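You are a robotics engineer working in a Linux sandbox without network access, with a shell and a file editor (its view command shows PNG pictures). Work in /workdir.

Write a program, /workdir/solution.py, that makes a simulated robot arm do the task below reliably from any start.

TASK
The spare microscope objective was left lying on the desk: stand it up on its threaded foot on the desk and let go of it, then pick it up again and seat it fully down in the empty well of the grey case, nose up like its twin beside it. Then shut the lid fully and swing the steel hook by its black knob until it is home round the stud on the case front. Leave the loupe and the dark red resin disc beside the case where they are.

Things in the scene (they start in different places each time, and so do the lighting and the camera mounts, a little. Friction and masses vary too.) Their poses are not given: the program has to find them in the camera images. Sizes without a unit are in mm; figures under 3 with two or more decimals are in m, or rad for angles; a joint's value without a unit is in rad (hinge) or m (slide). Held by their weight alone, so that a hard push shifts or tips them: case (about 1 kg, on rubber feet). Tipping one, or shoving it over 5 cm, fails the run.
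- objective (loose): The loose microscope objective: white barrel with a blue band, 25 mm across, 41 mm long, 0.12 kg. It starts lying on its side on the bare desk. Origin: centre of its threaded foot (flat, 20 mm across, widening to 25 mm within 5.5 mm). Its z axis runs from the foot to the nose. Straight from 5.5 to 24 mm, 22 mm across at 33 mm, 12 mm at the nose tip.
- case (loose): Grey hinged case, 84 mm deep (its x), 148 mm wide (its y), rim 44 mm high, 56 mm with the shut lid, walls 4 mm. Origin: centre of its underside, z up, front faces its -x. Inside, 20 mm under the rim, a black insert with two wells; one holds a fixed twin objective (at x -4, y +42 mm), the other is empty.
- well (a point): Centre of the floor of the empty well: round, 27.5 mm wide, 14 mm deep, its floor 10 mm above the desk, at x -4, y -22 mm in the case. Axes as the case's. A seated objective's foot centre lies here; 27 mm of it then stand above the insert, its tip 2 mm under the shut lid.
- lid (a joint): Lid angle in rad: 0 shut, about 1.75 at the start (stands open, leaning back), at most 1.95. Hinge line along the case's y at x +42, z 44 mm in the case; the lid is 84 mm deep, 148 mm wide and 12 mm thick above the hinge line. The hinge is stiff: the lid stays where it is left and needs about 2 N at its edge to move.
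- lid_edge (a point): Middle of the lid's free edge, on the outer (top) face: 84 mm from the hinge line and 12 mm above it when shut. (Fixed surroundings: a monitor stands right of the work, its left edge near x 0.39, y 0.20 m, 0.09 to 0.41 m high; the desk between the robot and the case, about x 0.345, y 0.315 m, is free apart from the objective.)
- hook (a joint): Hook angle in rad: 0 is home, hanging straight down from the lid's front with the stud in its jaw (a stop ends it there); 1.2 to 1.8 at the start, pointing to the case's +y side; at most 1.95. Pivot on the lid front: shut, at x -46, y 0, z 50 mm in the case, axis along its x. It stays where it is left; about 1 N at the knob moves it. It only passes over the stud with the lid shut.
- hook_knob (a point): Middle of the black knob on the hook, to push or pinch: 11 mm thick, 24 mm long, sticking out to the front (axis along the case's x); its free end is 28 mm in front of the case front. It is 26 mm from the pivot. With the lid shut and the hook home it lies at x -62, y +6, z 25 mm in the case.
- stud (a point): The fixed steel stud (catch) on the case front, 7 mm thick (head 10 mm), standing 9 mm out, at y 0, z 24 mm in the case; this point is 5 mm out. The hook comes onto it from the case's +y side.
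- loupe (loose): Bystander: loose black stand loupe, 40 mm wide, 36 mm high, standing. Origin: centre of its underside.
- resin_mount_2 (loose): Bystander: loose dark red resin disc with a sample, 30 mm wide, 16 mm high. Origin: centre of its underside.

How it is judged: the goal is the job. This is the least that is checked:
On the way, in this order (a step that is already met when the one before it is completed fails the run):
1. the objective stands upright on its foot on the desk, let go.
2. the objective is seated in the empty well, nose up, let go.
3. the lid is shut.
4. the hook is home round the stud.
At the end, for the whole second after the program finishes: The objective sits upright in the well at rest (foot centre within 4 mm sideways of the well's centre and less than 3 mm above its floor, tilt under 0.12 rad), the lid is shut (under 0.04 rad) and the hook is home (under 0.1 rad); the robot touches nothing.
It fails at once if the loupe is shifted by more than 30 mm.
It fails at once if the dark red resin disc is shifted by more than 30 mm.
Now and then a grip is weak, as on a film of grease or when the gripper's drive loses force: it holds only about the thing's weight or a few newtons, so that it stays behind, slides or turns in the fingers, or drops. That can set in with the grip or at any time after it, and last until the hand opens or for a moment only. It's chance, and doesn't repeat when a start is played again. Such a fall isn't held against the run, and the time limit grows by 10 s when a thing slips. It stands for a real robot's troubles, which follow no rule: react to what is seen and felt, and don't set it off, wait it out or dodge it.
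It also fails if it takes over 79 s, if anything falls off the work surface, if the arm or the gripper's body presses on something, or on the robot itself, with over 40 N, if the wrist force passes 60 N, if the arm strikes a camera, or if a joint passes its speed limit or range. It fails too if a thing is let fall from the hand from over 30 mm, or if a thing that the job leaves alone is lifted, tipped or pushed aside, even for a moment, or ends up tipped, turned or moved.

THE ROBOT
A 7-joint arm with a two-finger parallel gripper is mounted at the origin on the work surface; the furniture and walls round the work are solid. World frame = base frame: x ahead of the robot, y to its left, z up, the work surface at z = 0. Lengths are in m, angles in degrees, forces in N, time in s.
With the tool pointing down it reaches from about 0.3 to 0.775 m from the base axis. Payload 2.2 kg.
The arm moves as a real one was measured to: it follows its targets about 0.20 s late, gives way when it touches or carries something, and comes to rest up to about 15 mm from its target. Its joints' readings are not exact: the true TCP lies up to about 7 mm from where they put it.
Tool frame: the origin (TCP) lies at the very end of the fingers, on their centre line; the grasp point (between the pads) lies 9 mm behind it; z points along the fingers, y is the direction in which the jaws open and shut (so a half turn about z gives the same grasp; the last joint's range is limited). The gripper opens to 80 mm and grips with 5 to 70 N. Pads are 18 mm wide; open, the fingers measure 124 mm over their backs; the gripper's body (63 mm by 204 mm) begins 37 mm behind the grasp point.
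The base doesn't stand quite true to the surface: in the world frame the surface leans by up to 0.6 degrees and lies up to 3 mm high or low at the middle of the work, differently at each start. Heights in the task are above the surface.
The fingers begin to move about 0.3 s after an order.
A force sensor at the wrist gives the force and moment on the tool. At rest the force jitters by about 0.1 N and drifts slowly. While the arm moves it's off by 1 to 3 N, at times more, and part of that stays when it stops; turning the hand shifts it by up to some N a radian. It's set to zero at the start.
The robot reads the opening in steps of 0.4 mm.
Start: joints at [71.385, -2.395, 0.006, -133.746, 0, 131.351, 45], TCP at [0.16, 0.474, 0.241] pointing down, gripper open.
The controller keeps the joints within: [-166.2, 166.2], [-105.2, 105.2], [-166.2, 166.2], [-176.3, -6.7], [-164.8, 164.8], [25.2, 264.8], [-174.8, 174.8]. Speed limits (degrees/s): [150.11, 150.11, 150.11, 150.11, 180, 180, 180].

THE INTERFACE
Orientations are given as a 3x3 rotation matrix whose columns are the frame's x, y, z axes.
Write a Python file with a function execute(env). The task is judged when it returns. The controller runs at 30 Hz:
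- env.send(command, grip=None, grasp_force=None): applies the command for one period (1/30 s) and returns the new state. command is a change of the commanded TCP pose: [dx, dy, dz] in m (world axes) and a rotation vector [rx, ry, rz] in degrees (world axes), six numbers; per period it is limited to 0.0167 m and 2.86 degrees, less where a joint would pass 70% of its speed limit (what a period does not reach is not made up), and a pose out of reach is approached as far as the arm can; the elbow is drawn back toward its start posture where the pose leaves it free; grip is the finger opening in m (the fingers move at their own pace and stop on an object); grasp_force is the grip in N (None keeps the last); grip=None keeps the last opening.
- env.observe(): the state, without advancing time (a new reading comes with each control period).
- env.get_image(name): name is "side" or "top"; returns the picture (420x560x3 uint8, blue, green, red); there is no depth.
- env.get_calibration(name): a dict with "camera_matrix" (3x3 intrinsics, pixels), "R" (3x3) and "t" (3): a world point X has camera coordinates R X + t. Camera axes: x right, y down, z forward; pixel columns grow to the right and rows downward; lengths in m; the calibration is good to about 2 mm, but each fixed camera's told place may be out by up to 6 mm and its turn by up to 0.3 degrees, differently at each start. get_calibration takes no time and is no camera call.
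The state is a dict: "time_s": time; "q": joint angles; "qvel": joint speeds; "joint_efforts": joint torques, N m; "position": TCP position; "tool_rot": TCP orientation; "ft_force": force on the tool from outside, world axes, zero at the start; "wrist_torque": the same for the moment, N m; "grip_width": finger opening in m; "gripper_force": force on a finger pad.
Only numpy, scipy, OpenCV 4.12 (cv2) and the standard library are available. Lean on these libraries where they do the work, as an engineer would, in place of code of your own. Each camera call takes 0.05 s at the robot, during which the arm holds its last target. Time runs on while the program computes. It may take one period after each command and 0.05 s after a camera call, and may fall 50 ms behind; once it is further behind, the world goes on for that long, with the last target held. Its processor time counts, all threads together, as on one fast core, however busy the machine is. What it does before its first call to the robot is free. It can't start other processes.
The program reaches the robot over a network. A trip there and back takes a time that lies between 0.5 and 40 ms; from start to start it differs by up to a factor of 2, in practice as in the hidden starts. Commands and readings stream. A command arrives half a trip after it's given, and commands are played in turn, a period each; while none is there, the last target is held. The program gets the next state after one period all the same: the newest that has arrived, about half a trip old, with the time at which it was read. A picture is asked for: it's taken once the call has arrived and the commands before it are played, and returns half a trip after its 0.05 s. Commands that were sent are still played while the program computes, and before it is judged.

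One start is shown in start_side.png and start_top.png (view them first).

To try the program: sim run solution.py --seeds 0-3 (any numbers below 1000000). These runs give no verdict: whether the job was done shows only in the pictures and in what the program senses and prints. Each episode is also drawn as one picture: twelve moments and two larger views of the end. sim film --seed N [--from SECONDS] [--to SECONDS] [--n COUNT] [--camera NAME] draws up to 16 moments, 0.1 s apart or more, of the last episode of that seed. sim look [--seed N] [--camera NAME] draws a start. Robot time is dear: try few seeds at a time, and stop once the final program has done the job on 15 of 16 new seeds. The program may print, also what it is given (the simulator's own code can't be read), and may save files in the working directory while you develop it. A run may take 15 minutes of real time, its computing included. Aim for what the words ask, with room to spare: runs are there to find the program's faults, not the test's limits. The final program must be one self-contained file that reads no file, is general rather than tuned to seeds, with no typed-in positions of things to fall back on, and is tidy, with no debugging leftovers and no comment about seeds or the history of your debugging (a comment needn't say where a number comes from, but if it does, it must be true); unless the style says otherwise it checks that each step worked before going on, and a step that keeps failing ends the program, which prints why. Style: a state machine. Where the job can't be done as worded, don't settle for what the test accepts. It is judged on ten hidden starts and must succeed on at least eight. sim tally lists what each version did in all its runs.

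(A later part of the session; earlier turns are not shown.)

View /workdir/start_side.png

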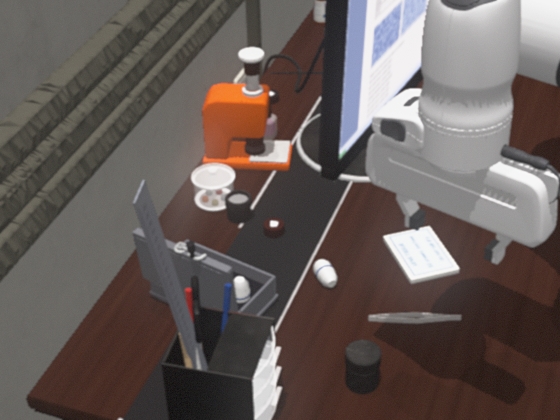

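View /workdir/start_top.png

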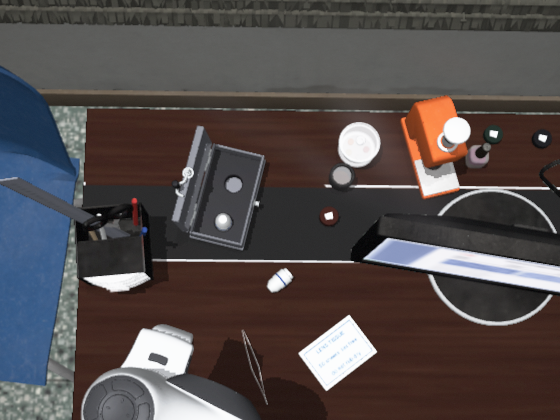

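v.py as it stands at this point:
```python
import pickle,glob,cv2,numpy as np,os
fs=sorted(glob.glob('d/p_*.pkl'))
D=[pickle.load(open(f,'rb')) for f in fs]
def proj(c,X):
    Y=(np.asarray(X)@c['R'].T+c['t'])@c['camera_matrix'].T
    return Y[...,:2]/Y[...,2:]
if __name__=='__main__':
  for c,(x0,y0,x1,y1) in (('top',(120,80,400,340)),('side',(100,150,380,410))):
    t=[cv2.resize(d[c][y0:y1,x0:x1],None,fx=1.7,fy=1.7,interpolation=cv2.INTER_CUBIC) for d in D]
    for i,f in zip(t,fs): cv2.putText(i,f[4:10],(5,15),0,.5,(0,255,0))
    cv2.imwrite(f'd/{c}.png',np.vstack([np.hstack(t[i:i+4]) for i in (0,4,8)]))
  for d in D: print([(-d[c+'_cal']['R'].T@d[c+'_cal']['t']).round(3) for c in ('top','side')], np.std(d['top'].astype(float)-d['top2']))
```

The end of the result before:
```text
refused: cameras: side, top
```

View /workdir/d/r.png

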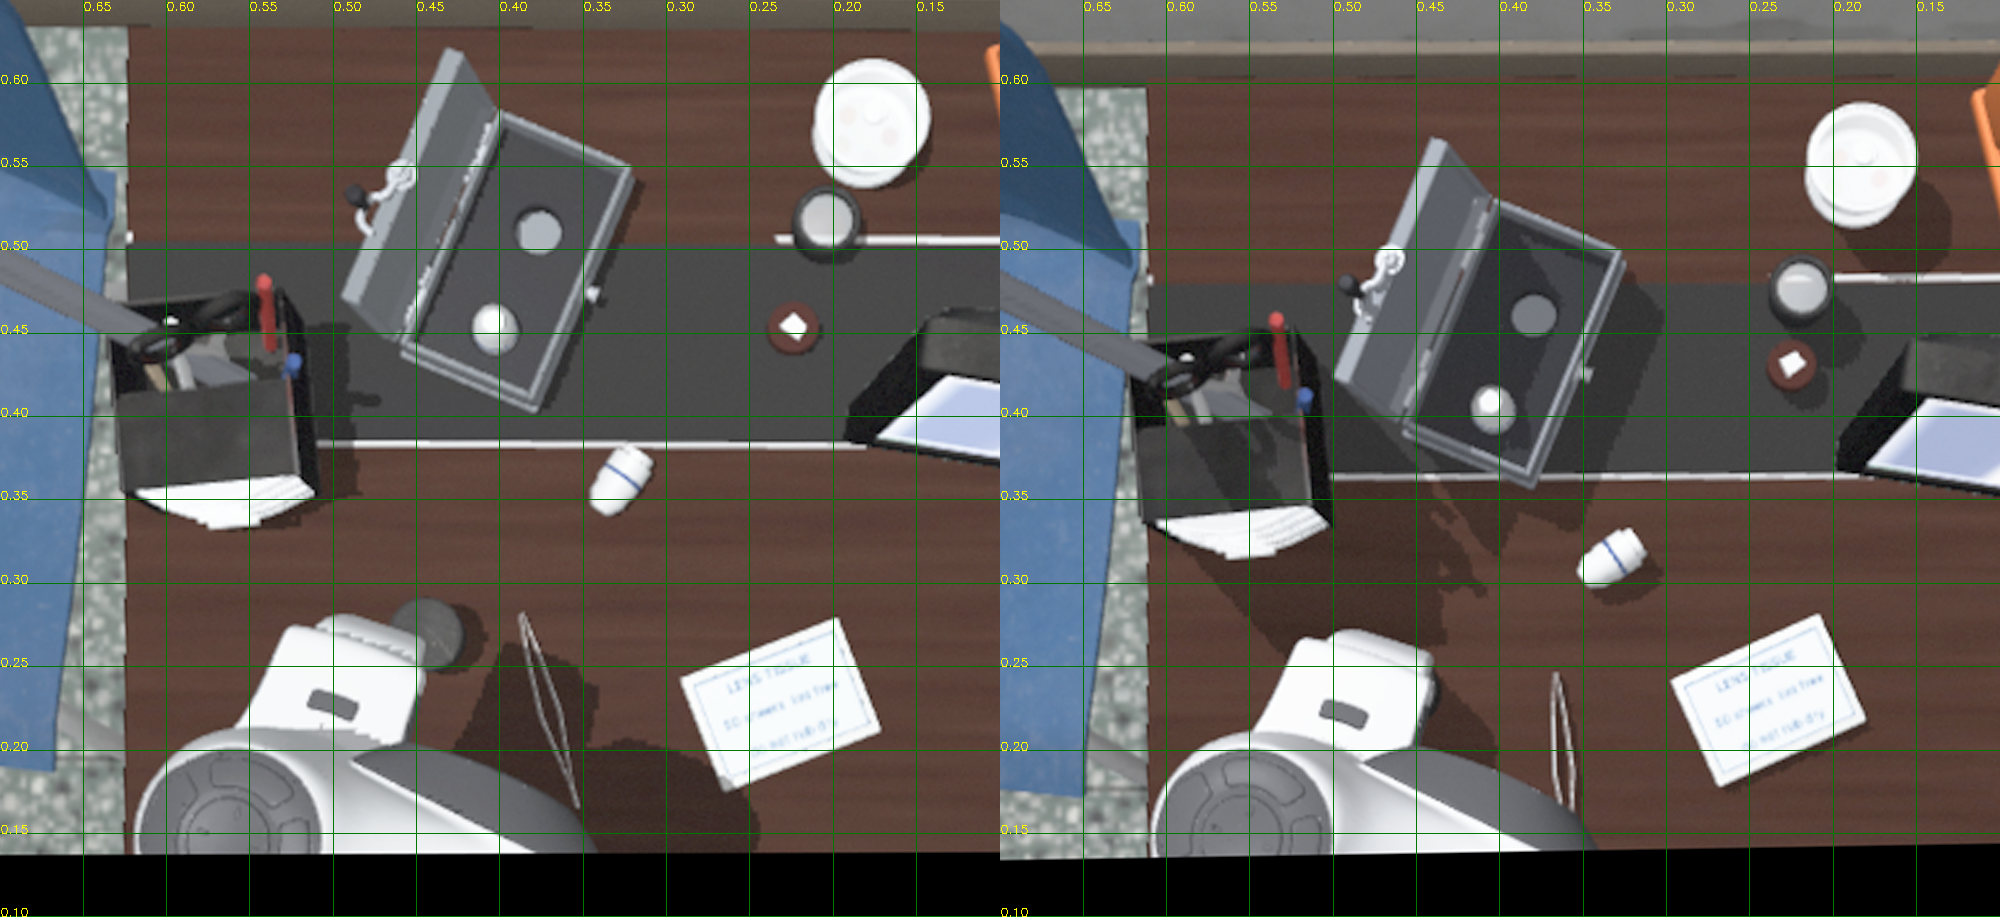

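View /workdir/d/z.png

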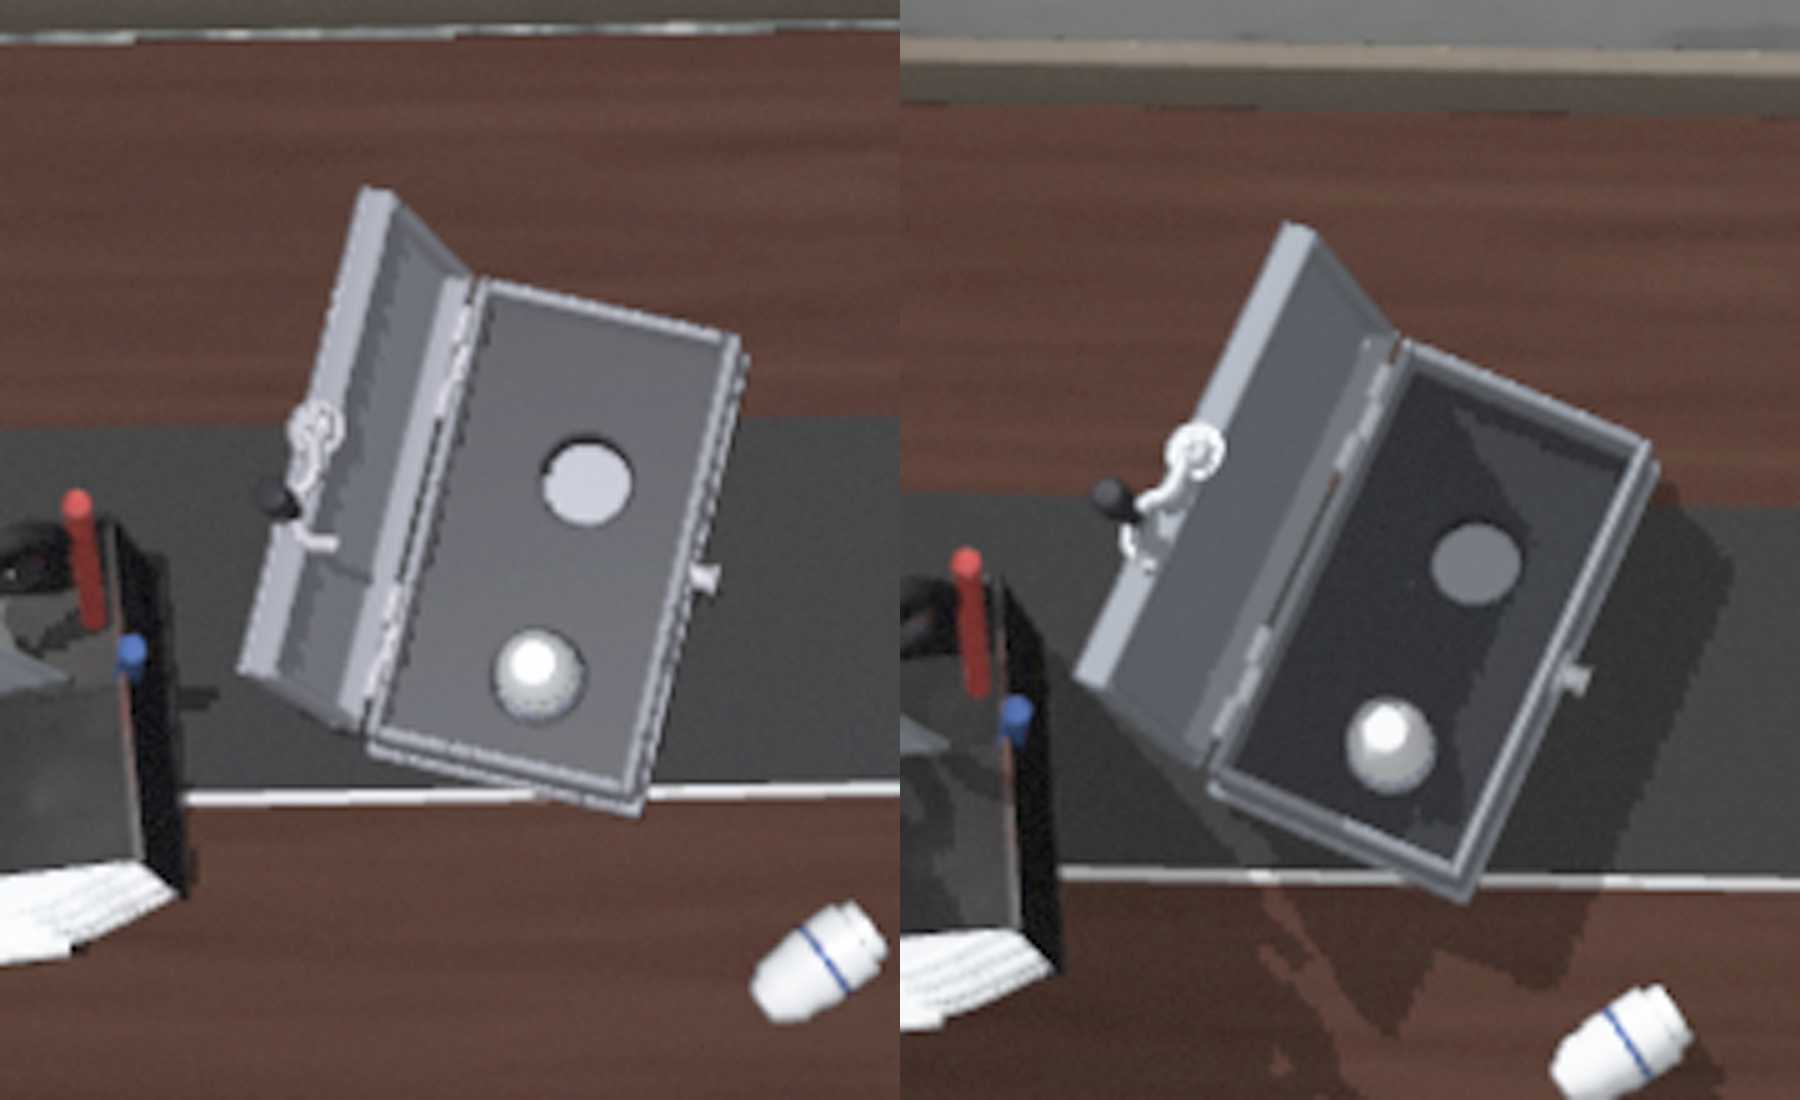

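```bash
cd /workdir; cat > r2.py <<'E'
from v import *
def rect(d,c,z,x0=.1,x1=.7,y0=.1,y1=.7,s=.0006):
    X,Y=np.meshgrid(np.arange(x1,x0,-s),np.arange(y1,y0,-s),indexing='ij')
    p=proj(d[c+'_cal'],np.stack([X,Y,X*0+z],-1)).astype('f4')
    return cv2.remap(d[c],p[...,0],p[...,1],cv2.INTER_CUBIC)
def grid(im,x0=.1,x1=.7,y0=.1,y1=.7,s=.0006):
    im=(255*(im/255.)**.6).astype('u1')
    for x in np.arange(x0,x1,.05):
        r=int((x1-x)/s); cv2.line(im,(0,r),(2000,r),(0,120,0)); cv2.putText(im,f'{x:.2f}',(0,r),0,.4,(0,255,255))
    for y in np.arange(y0,y1,.05):
        r=int((y1-y)/s); cv2.line(im,(r,0),(r,2000),(0,120,0)); cv2.putText(im,f'{y:.2f}',(r,10),0,.4,(0,255,255))
    return im
a=np.array([rect(d,'top',0.0) for d in D]); b=np.array([rect(d,'side',0.0) for d in D])
cv2.imwrite('d/r.png',np.hstack([grid(a.max(0)*.5+a.mean(0)*.5),grid(b.mean(0))]))
E
python3 r2.py
cat > dyn.py <<'E'
import numpy as np, pickle
from scipy.spatial.transform import Rotation as Ro
def tool(h,t=0):
    return (Ro.from_euler('z',h,degrees=True)*Ro.from_euler('y',-t,degrees=True)*Ro.from_euler('x',180,degrees=True))
def execute(env):
    s=env.observe(); L=[]; I=[]
    c=[s['position'].copy(),Ro.from_matrix(s['tool_rot'])]
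    def step(d,g=None):
        s=env.send(d,grip=g); c[0]=c[0]+d[:3]; c[1]=Ro.from_rotvec(d[3:],degrees=True)*c[1]
        L.append(dict(s,c=c[0].copy(),cr=c[1].as_matrix())); return s
    def mv(p,R,T,hold=1.,g=None):
        d=np.r_[np.array(p)-c[0],(R*c[1].inv()).as_rotvec(degrees=True)]; n=int(T*30)
        u=np.linspace(0,1,n+1); w=np.diff(3*u**2-2*u**3)
        for k in w: step(d*k,g)
        for k in range(int(hold*30)): step(np.zeros(6))
    def pic(): I.append({k:env.get_image(k) for k in('top','side')}|{'s':env.observe()})
    P=np.array([.31,.325,.12])
    mv(P,tool(42),1.6,1.5,0.); pic()
    for d in ([.002,0,0],[.004,0,0],[.008,0,0],[0,0,0],[0,.003,0],[0,.008,0],[0,0,0],[0,0,-.003],[0,0,-.008],[0,0,0]):
        mv(P+d,tool(42),.2,.8)
    mv(P,tool(42,45),1.2,1.5,.04); pic()
    mv(P,tool(42,0),1.2,.5,0.)
    mv([.30,.325,.04],tool(42,0),1,1)
    f0=L[-1]['ft_force']
    for k in range(200):
        s=step(np.array([0,0,-.0005,0,0,0]))
        if s['ft_force'][2]-f0[2]>10: break
    mv(c[0],c[1],.1,1); pic()
    mv([.30,.325,.12],tool(42,0),1,.5)
    mv([.30,.325,.12],tool(135,0),1.7,1,.08); pic()
    pickle.dump((L,I,{k:env.get_calibration(k) for k in('top','side')}),open('d/dyn.pkl','wb'))
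E
sim run dyn.py --seeds 0; python3 -c "import matplotlib"
```

View /workdir/d/r.png

```text
seed 0: ran (29.95 s, 0.07 s of it while the program computed)
  peaks (forces smoothed over 0.04 s; joint_speed as a share of its limit): {'wrist_N': 12.25, 'joint_speed': 0.68}
seed 0 drawn, picture: /workdir/pics/film_13_0.png
1 run
Traceback (most recent call last):
  File "<string>", line 1, in <module>
    import matplotlib
ModuleNotFoundError: No module named 'matplotlib'
```

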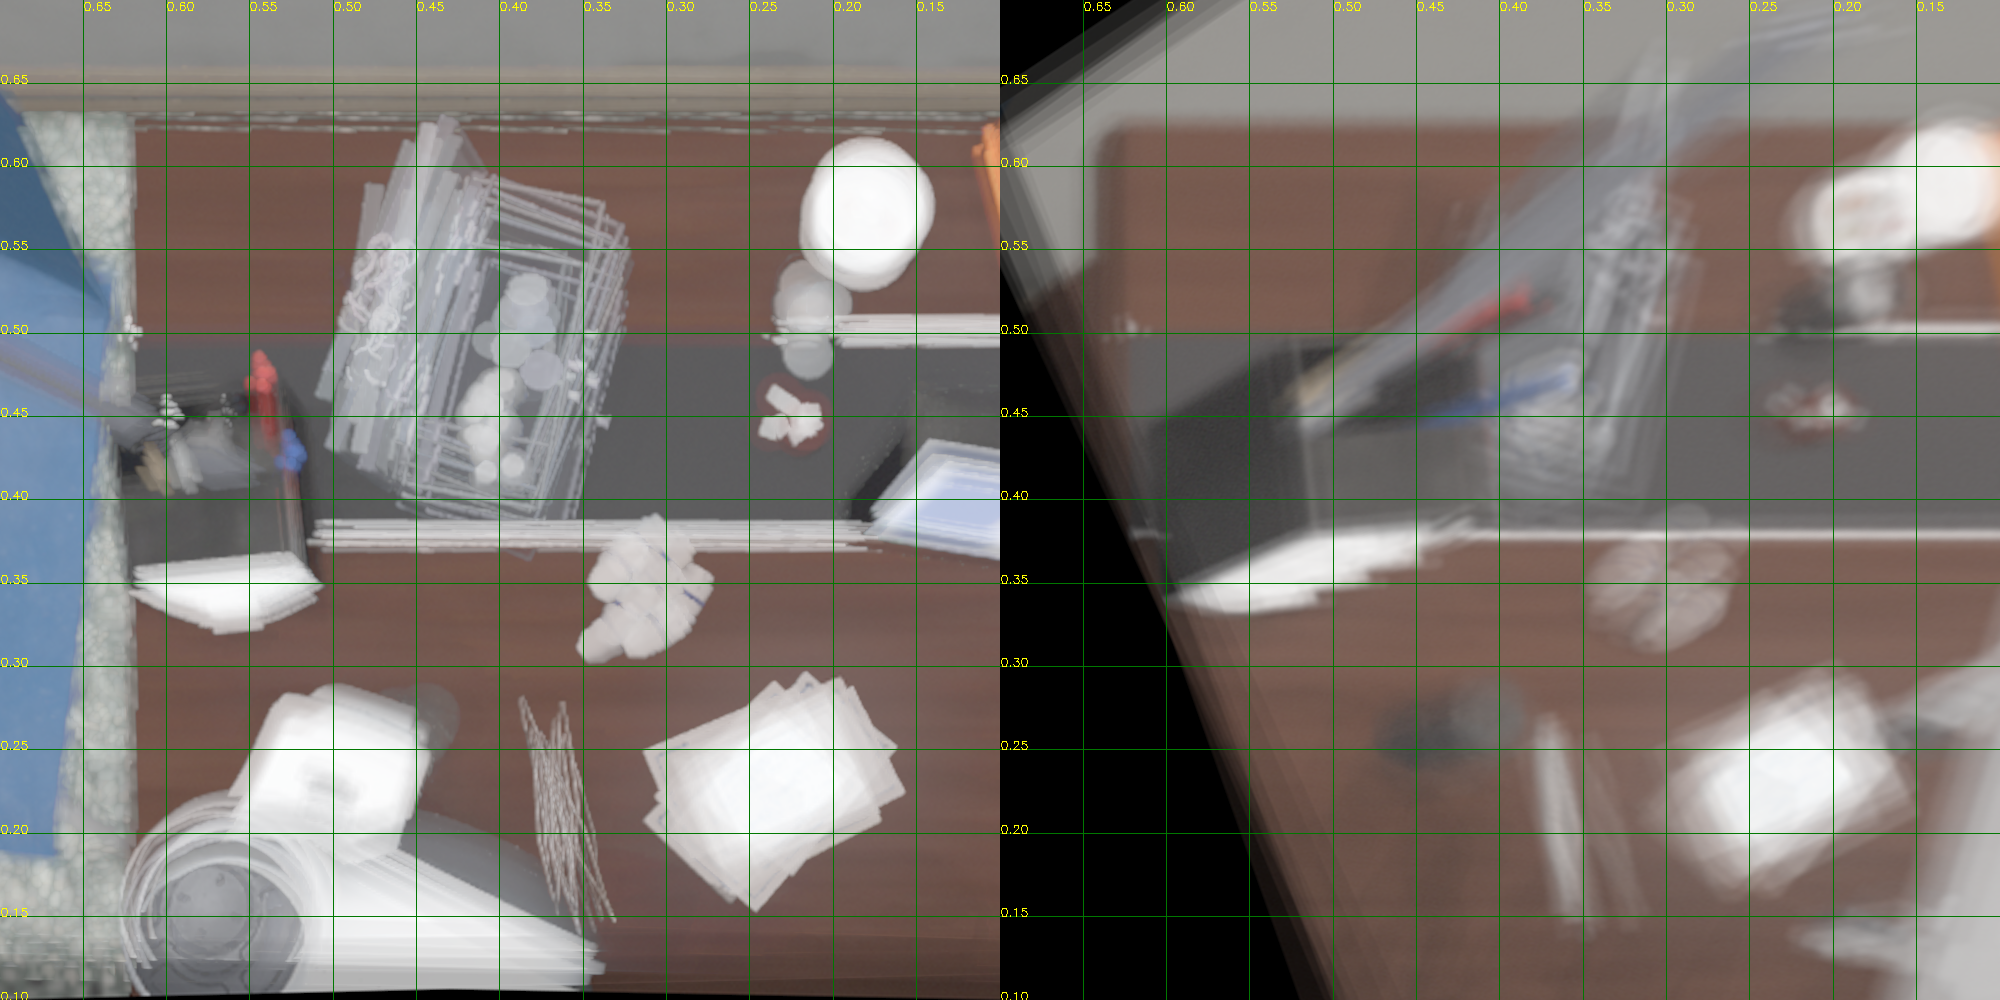

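```bash
cd /workdir; cat > pl.py <<'E'
import numpy as np,cv2
def plot(t,rows,fn,W=1900,H=220,marks=()):
    out=[]
    for name,Y in rows:
        Y=np.asarray(Y).reshape(len(t),-1); im=np.full((H,W,3),255,'u1'); lo,hi=np.nanmin(Y),np.nanmax(Y)+1e-9
        fx=lambda a:(50+(np.asarray(a)-t[0])/(t[-1]-t[0])*(W-60)); fy=lambda a:(H-12-(a-lo)/(hi-lo)*(H-24))
        for k in np.arange(np.ceil(t[0]),t[-1],1): cv2.line(im,(int(fx(k)),0),(int(fx(k)),H),(225,)*3); cv2.putText(im,'%d'%k,(int(fx(k)),H-2),0,.35,(0,0,0))
        for v in np.linspace(lo,hi,6): cv2.line(im,(45,int(fy(v))),(W,int(fy(v))),(225,)*3); cv2.putText(im,'%.1f'%v,(0,int(fy(v))+4),0,.4,(0,0,0))
        for j in range(Y.shape[1]): cv2.polylines(im,[np.c_[fx(t),fy(Y[:,j])].astype('i4')],False,[(0,0,255),(0,160,0),(255,0,0),(0,160,200),(200,0,200),(150,150,0),(0,0,0)][j%7],1,cv2.LINE_AA)
        cv2.putText(im,name,(60,14),0,.5,(0,0,0)); out.append(im)
    cv2.imwrite(fn,np.vstack(out))
E
cat > a.py <<'E'
from pl import *
import pickle
from scipy.spatial.transform import Rotation as Ro
L,I,C=pickle.load(open('d/dyn.pkl','rb'))
g=lambda k:np.array([l[k] for l in L]); t=g('time_s')
e=(g('position')-g('c'))*1e3
er=(Ro.from_matrix(g('tool_rot'))*Ro.from_matrix(g('cr')).inv()).as_rotvec(degrees=True)
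plot(t,[('pos',np.clip((g('position')-[.31,.325,.12])*1e3,-15,15)),('cmd',np.clip((g('c')-[.31,.325,.12])*1e3,-15,15)),('err',np.clip(e,-15,15)),('rot',np.clip(er,-4,4)),('F',g('ft_force')),('M',g('wrist_torque')*10),('w',g('grip_width')*1e3)],'d/a.png')
for l in L[::6]:
    if 21<l['time_s']<25.5: print(round(l['time_s'],2),(l['position']*1e3).round(1),(l['c']*1e3).round(1),l['ft_force'].round(1))
for i in I: print(i['s']['q'].round())
cv2.imwrite('d/i.png',np.vstack([np.hstack([i[k] for i in I]) for k in('top','side')]))
E
python3 a.py
```

View /workdir/d/a.png

View /workdir/d/i.png

```text
21.16 [298.1 319.9  21.6] [300. 325.  20.] [ 1.7 -0.8 -0.3]
21.36 [298.1 319.9  18.6] [300. 325.  17.] [ 1.5 -0.6 -0.1]
21.56 [298.1 320.   15.7] [300. 325.  14.] [ 1.5 -0.6 -0.5]
21.76 [298.1 320.   12.7] [300. 325.  11.] [ 1.7 -0.5 -0.3]
21.96 [298.1 320.    9.8] [300. 325.   8.] [ 1.7 -0.5 -0.3]
22.16 [298.1 320.1   6.8] [300. 325.   5.] [ 1.4 -0.6 -0.6]
22.36 [298.2 320.2   5.4] [300. 325.   2.] [-0.3 -2.5  5.6]
22.56 [298.2 320.2   5.4] [300. 325.  -1.] [-0.2 -2.7  5.6]
22.76 [298.2 320.2   5.3] [300. 325.  -4.] [-0.5 -2.7  7.8]
22.96 [298.2 320.2   5.2] [300.  325.   -6.5] [-1.1 -3.3 10.1]
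23.16 [298.2 320.2   5.2] [300.  325.   -6.5] [-1.3 -3.7 11.2]
23.36 [298.2 320.2   5.2] [300.  325.   -6.5] [-1.2 -3.7 11.2]
23.56 [298.2 320.2   5.2] [300.  325.   -6.5] [-1.2 -3.7 11.1]
23.76 [298.2 320.2   5.2] [300.  325.   -6.5] [-1.2 -3.8 11.1]
23.96 [298.2 320.2   5.2] [300.  325.   -6.5] [-1.1 -3.7 11.1]
24.33 [298.2 320.2   5.2] [300.  325.   -0.4] [-1.1 -3.8 11.1]
24.53 [298.3 320.3   5.4] [300.  325.   26.3] [-1.  -3.6  5.7]
24.73 [300.5 322.8  11.3] [300.  325.   63.1] [ 0.8 -1.  -1.5]
24.93 [304.6 327.4  40.3] [300.  325.   97.8] [ 1.5 -0.3 -1.2]
25.13 [308.  331.3  80.1] [300.  325.  118.4] [ 1.6 -0.9 -0. ]
25.33 [307.9 331.4 107.1] [300. 325. 120.] [ 1.2 -0.8  0.3]
[  53.    5.   -6. -147.    1.  151.   48.]
[  88.   14.  -44. -162.  -15.  202.   67.]
[  47.   25.   -0. -140.    0.  156.   50.]
[  46.    7.    2. -146.  -18.  151.  -24.]
```

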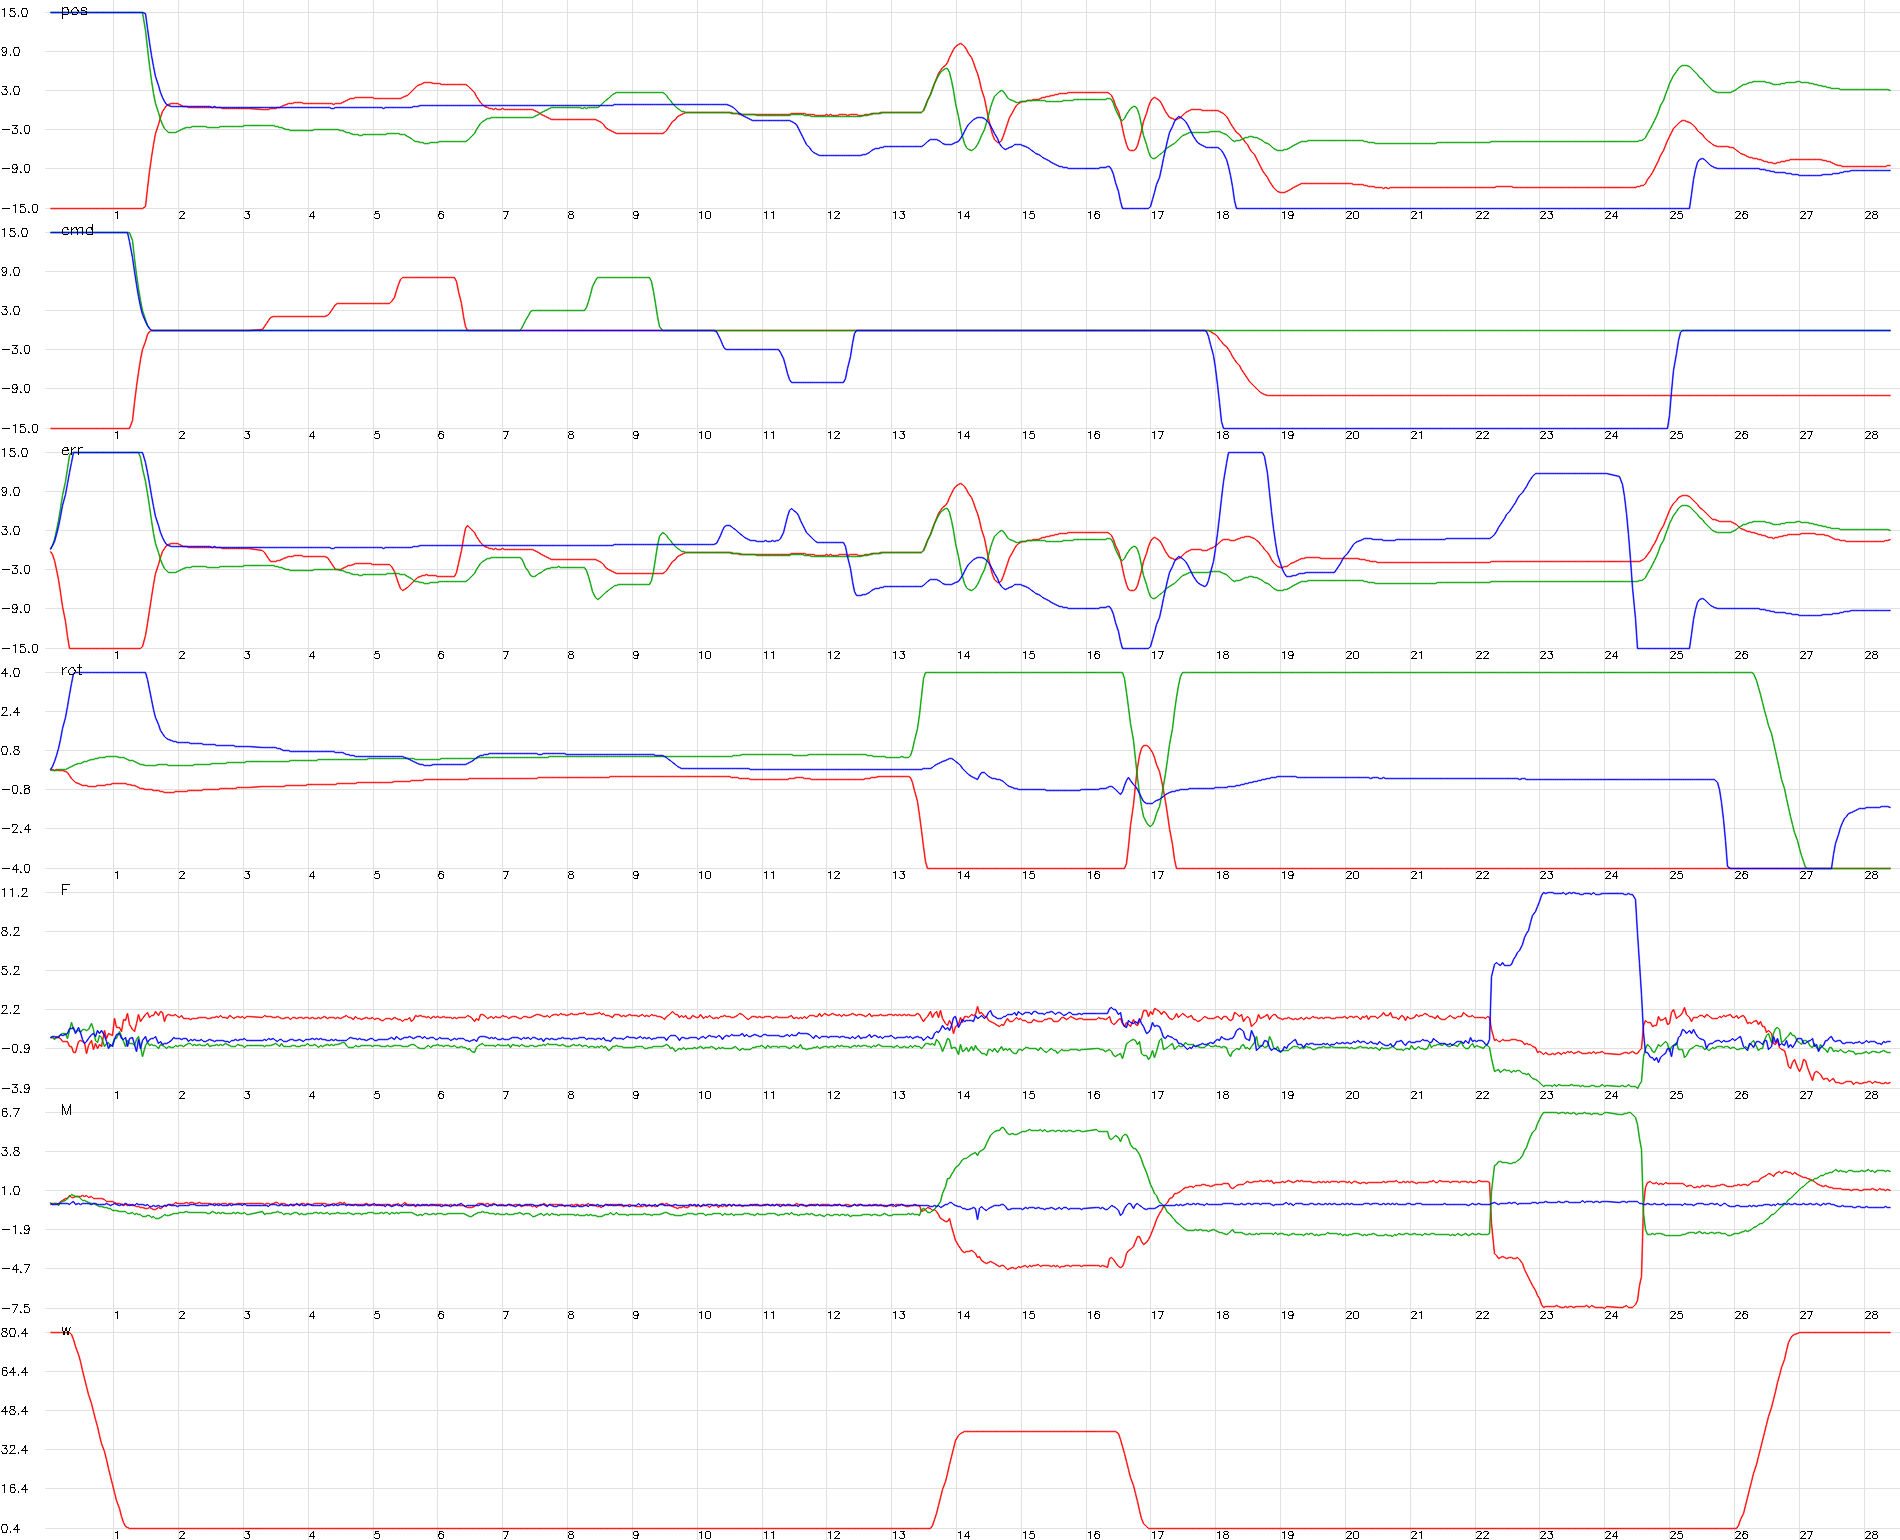

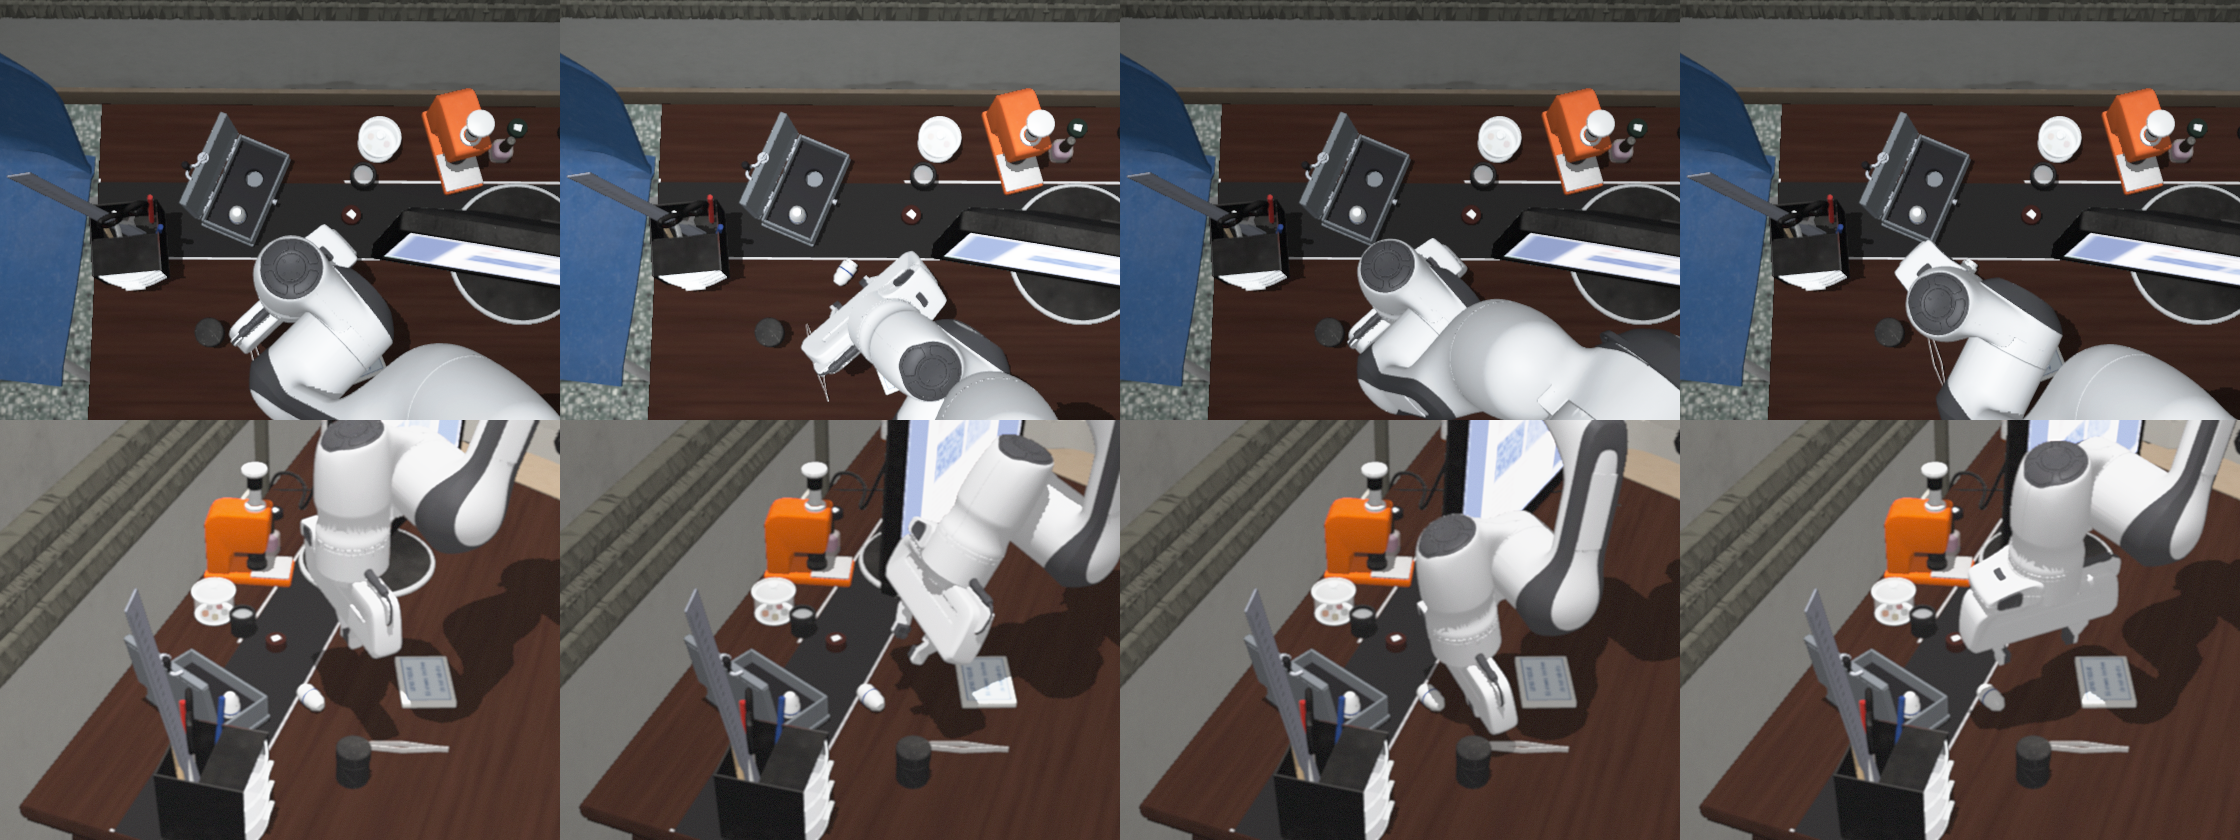

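```bash
cd /workdir; cat > kin.py <<'E'
import numpy as np
from scipy.spatial.transform import Rotation as Ro
DH=[(0,.333,0),(0,0,-90),(0,.316,90),(.0825,0,90),(-.0825,.384,-90),(0,0,90),(.088,0,90)]
def fk(q,L=.107+.1124):
    T=np.eye(4); Z=[];O=[]
    for (a,d,al),th in zip(DH,q):
        ca,sa=np.cos(np.radians(al)),np.sin(np.radians(al)); c,s=np.cos(th),np.sin(th)
        T=T@np.array([[c,-s,0,a],[s*ca,c*ca,-sa,-d*sa],[s*sa,c*sa,ca,d*ca],[0,0,0,1]])
        Z.append(T[:3,2]);O.append(T[:3,3])
    p=T[:3,3]+L*T[:3,2]; R=T[:3,:3]@Ro.from_euler('z',-45,degrees=True).as_matrix()
    Z=np.array(Z);O=np.array(O)
    return p,R,np.vstack([np.cross(Z,p-O).T,Z.T]),O
E
cat > a.py <<'E'
from pl import *
from kin import *
import pickle
np.set_printoptions(suppress=True,linewidth=200)
L,I,C=pickle.load(open('d/dyn.pkl','rb'))
g=lambda k:np.array([l[k] for l in L]); t=g('time_s'); q=np.radians(g('q'))
for i in (0,100,450,700): p,R,J,_=fk(q[i]); print((p-L[i]['position'])*1e3,np.abs(R-L[i]['tool_rot']).max())
E=[]
for l,qq in zip(L,q):
    p,R,J,_=fk(qq); e=np.r_[l['c']-l['position'],Ro.from_matrix(l['cr']@l['tool_rot'].T).as_rotvec()]
    E.append(np.linalg.pinv(J)@e)
E=np.degrees(E)
m=(t>2)&(t<13.2)
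plot(t[m],[('e',E[m]),('q',np.degrees(q[m]-q[m][0])),('tau',g('joint_efforts')[m]-g('joint_efforts')[m][0])],'d/a.png',H=330)
plot(t,[('qv',g('qvel')),('q',g('q'))],'d/b.png',H=400)
for l in L[395:520:6]: print(round(l['time_s'],2),l['q'].round(1),l['qvel'].round())
for l in L[305:375]: print(round(l['time_s'],2),round(l['c'][2]*1e3,2),round(l['position'][2]*1e3,2),end=' | ')
print()
for l in L[:60:2]: print(round(l['time_s'],2),round(l['c'][0]*1e3,1),round(l['position'][0]*1e3,1),end=' | ')
E
python3 a.py
```

View /workdir/d/a.png

```text
[-0.00003094 -0.00009182 -0.19999998] 1.0962346608800466e-06
[-0.00123667 -0.00234699 -0.1999824 ] 8.475172352806482e-07
[ 0.07433186  0.06359658 -0.17444268] 8.695649302836728e-07
[-0.02147582 -0.02338286 -0.197464  ] 8.638017037210233e-07
13.36 [  47.2    5.9   -0.8 -147.     0.6  152.4   48.8] [-0. -0. -0.  0. -0.  0.  0.]
13.56 [  47.2    5.9   -0.8 -147.2    0.6  153.4   48.8] [ 0. -0. -0. -4. -0. 20. -0.]
13.76 [  47.1    5.6   -0.8 -149.9   -0.5  161.5   49.5] [ -1.  -2.   0. -23. -16.  60.  13.]
13.96 [  48.4    5.5   -4.3 -155.   -11.8  175.2   58.2] [  30.    0.  -56.  -22. -102.   58.   79.]
14.16 [  60.6    5.6  -21.  -157.5  -29.7  182.9   72.6] [ 84.   2. -98.  -6. -61.  27.  55.]
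14.36 [  79.7    7.3  -41.1 -159.   -34.6  189.4   78.4] [ 99.  18. -96. -11.   5.  46.   5.]
14.56 [  92.9   11.7  -52.  -161.2  -29.6  198.5   78. ] [ 31.  21. -17.  -7.  28.  32.  -6.]
14.76 [  95.    14.1  -52.8 -161.6  -26.   201.6   76.5] [ 0.  4. -0. -0. 11.  5. -9.]
14.96 [  94.9   14.3  -52.5 -161.7  -24.   201.8   74.7] [-3. -0.  5.  0. 10.  0. -8.]
15.16 [  93.9   14.3  -51.  -161.7  -22.1  201.8   73.2] [-6. -0.  8. -0.  9.  0. -7.]
15.36 [  92.7   14.3  -49.4 -161.7  -20.5  201.9   71.8] [-6. -0.  8. -0.  8.  0. -7.]
15.56 [  91.5   14.3  -47.8 -161.7  -19.   201.9   70.4] [-6. -0.  8. -0.  7.  0. -6.]
15.76 [  90.3   14.1  -46.3 -161.8  -17.6  201.9   69.2] [-6. -1.  7. -0.  7. -0. -6.]
15.96 [  89.1   13.8  -44.8 -161.9  -16.3  201.9   68. ] [-6. -1.  7. -0.  6.  0. -6.]
16.32 [  87.7   13.4  -43.1 -162.   -15.   201.9   66.7] [-4. -1.  4.  0.  1.  0. -2.]
16.52 [  85.4   12.1  -40.7 -161.7  -15.1  197.9   66.4] [-29. -14.  29.   7.  -8. -47.  -0.]
16.73 [  71.9    8.8  -27.7 -159.5  -17.2  188.3   66.4] [-93. -15.  91.  11.   0. -42.  -5.]
16.93 [  55.1    6.2  -10.3 -156.7   -9.7  176.6   58.9] [-52. -10.  58.  23.  54. -78. -51.]
17.12 [  50.2    5.3   -4.5 -151.    -3.   160.5   52.7] [ -8.   0.  11.  30.  18. -76. -15.]
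17.32 [  49.6    5.7   -3.3 -145.8   -0.9  148.    51. ] [ -2.   5.   3.  22.   5. -46.  -5.]
17.52 [  49.2    7.    -3.  -142.8   -0.4  142.9   50.4] [-1.  6.  1.  8.  1. -9. -1.]
10.36 118.5 120.79 | 10.39 117.78 120.79 | 10.43 117.22 120.8 | 10.46 117.0 120.78 | 10.49 117.0 120.71 | 10.53 117.0 120.57 | 10.56 117.0 120.35 | 10.59 117.0 120.1 | 10.62 117.0 119.79 | 10.66 117.0 119.5 | 10.69 117.0 119.22 | 10.72 117.0 118.98 | 10.76 117.0 118.79 | 10.79 117.0 118.62 | 10.82 117.0 118.51 | 10.86 117.0 118.44 | 10.89 117.0 118.38 | 10.93 117.0 118.37 | 10.96 117.0 118.36 | 10.99 117.0 118.37 | 11.03 117.0 118.38 | 11.06 117.0 118.38 | 11.09 117.0 118.38 | 11.12 117.0 118.37 | 11.16 117.0 118.38 | 11.19 117.0 118.37 | 11.22 117.0 118.38 | 11.26 117.0 118.38 | 11.29 116.63 118.38 | 11.32 115.7 118.39 | 11.36 114.5 118.38 | 11.39 113.3 118.38 | 11.43 112.37 118.37 | 11.46 112.0 118.29 | 11.49 112.0 118.09 | 11.53 112.0 117.72 | 11.56 112.0 117.22 | 11.59 112.0 116.59 | 11.62 112.0 115.94 | 11.66 112.0 115.31 | 11.69 112.0 114.73 | 11.72 112.0 114.25 | 11.76 112.0 113.84 | 11.79 112.0 113.54 | 11.82 112.0 113.31 | 11.86 112.0 113.18 | 11.89 112.0 113.1 | 11.93 112.0 113.09 | 11.96 112.0 113.08 | 11.99 112.0 113.1 | 12.03 112.0 113.1 | 12.06 112.0 113.1 | 12.09 112.0 113.1 | 12.12 112.0 113.1 | 12.16 112.0 113.1 | 12.19 112.0 113.1 | 12.22 112.0 113.1 | 12.26 112.0 113.1 | 12.29 112.59 113.11 | 12.32 114.07 113.09 | 12.36 116.0 113.11 | 12.39 117.93 113.1 | 12.43 119.41 113.1 | 12.46 120.0 113.1 | 12.49 120.0 113.1 | 12.53 120.0 113.1 | 12.56 120.0 113.15 | 12.59 120.0 113.25 | 12.62 120.0 113.4 | 12.66 120.0 113.57 | 
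0.02 159.7 159.5 | 0.08 161.2 159.5 | 0.15 164.1 159.5 | 0.22 168.2 159.6 | 0.28 173.4 160.2 | 0.35 179.6 162.0 | 0.42 186.6 165.6 | 0.48 194.4 170.8 | 0.55 202.8 177.3 | 0.62 211.6 184.8 | 0.68 220.7 193.0 | 0.75 230.1 201.7 | 0.82 239.5 210.7 | 0.88 248.8 219.9 | 0.95 257.9 229.2 | 1.02 266.7 238.6 | 1.08 275.1 247.8 | 1.15 282.9 256.9 | 1.22 289.9 265.8 | 1.28 296.1 274.1 | 1.35 301.3 281.9 | 1.42 305.4 289.1 | 1.48 308.3 295.3 | 1.55 309.8 300.5 | 1.62 310.0 304.7 | 1.68 310.0 307.8 | 1.75 310.0 309.7 | 1.82 310.0 310.7 | 1.88 310.0 311.0 | 1.95 310.0 311.0 |
```

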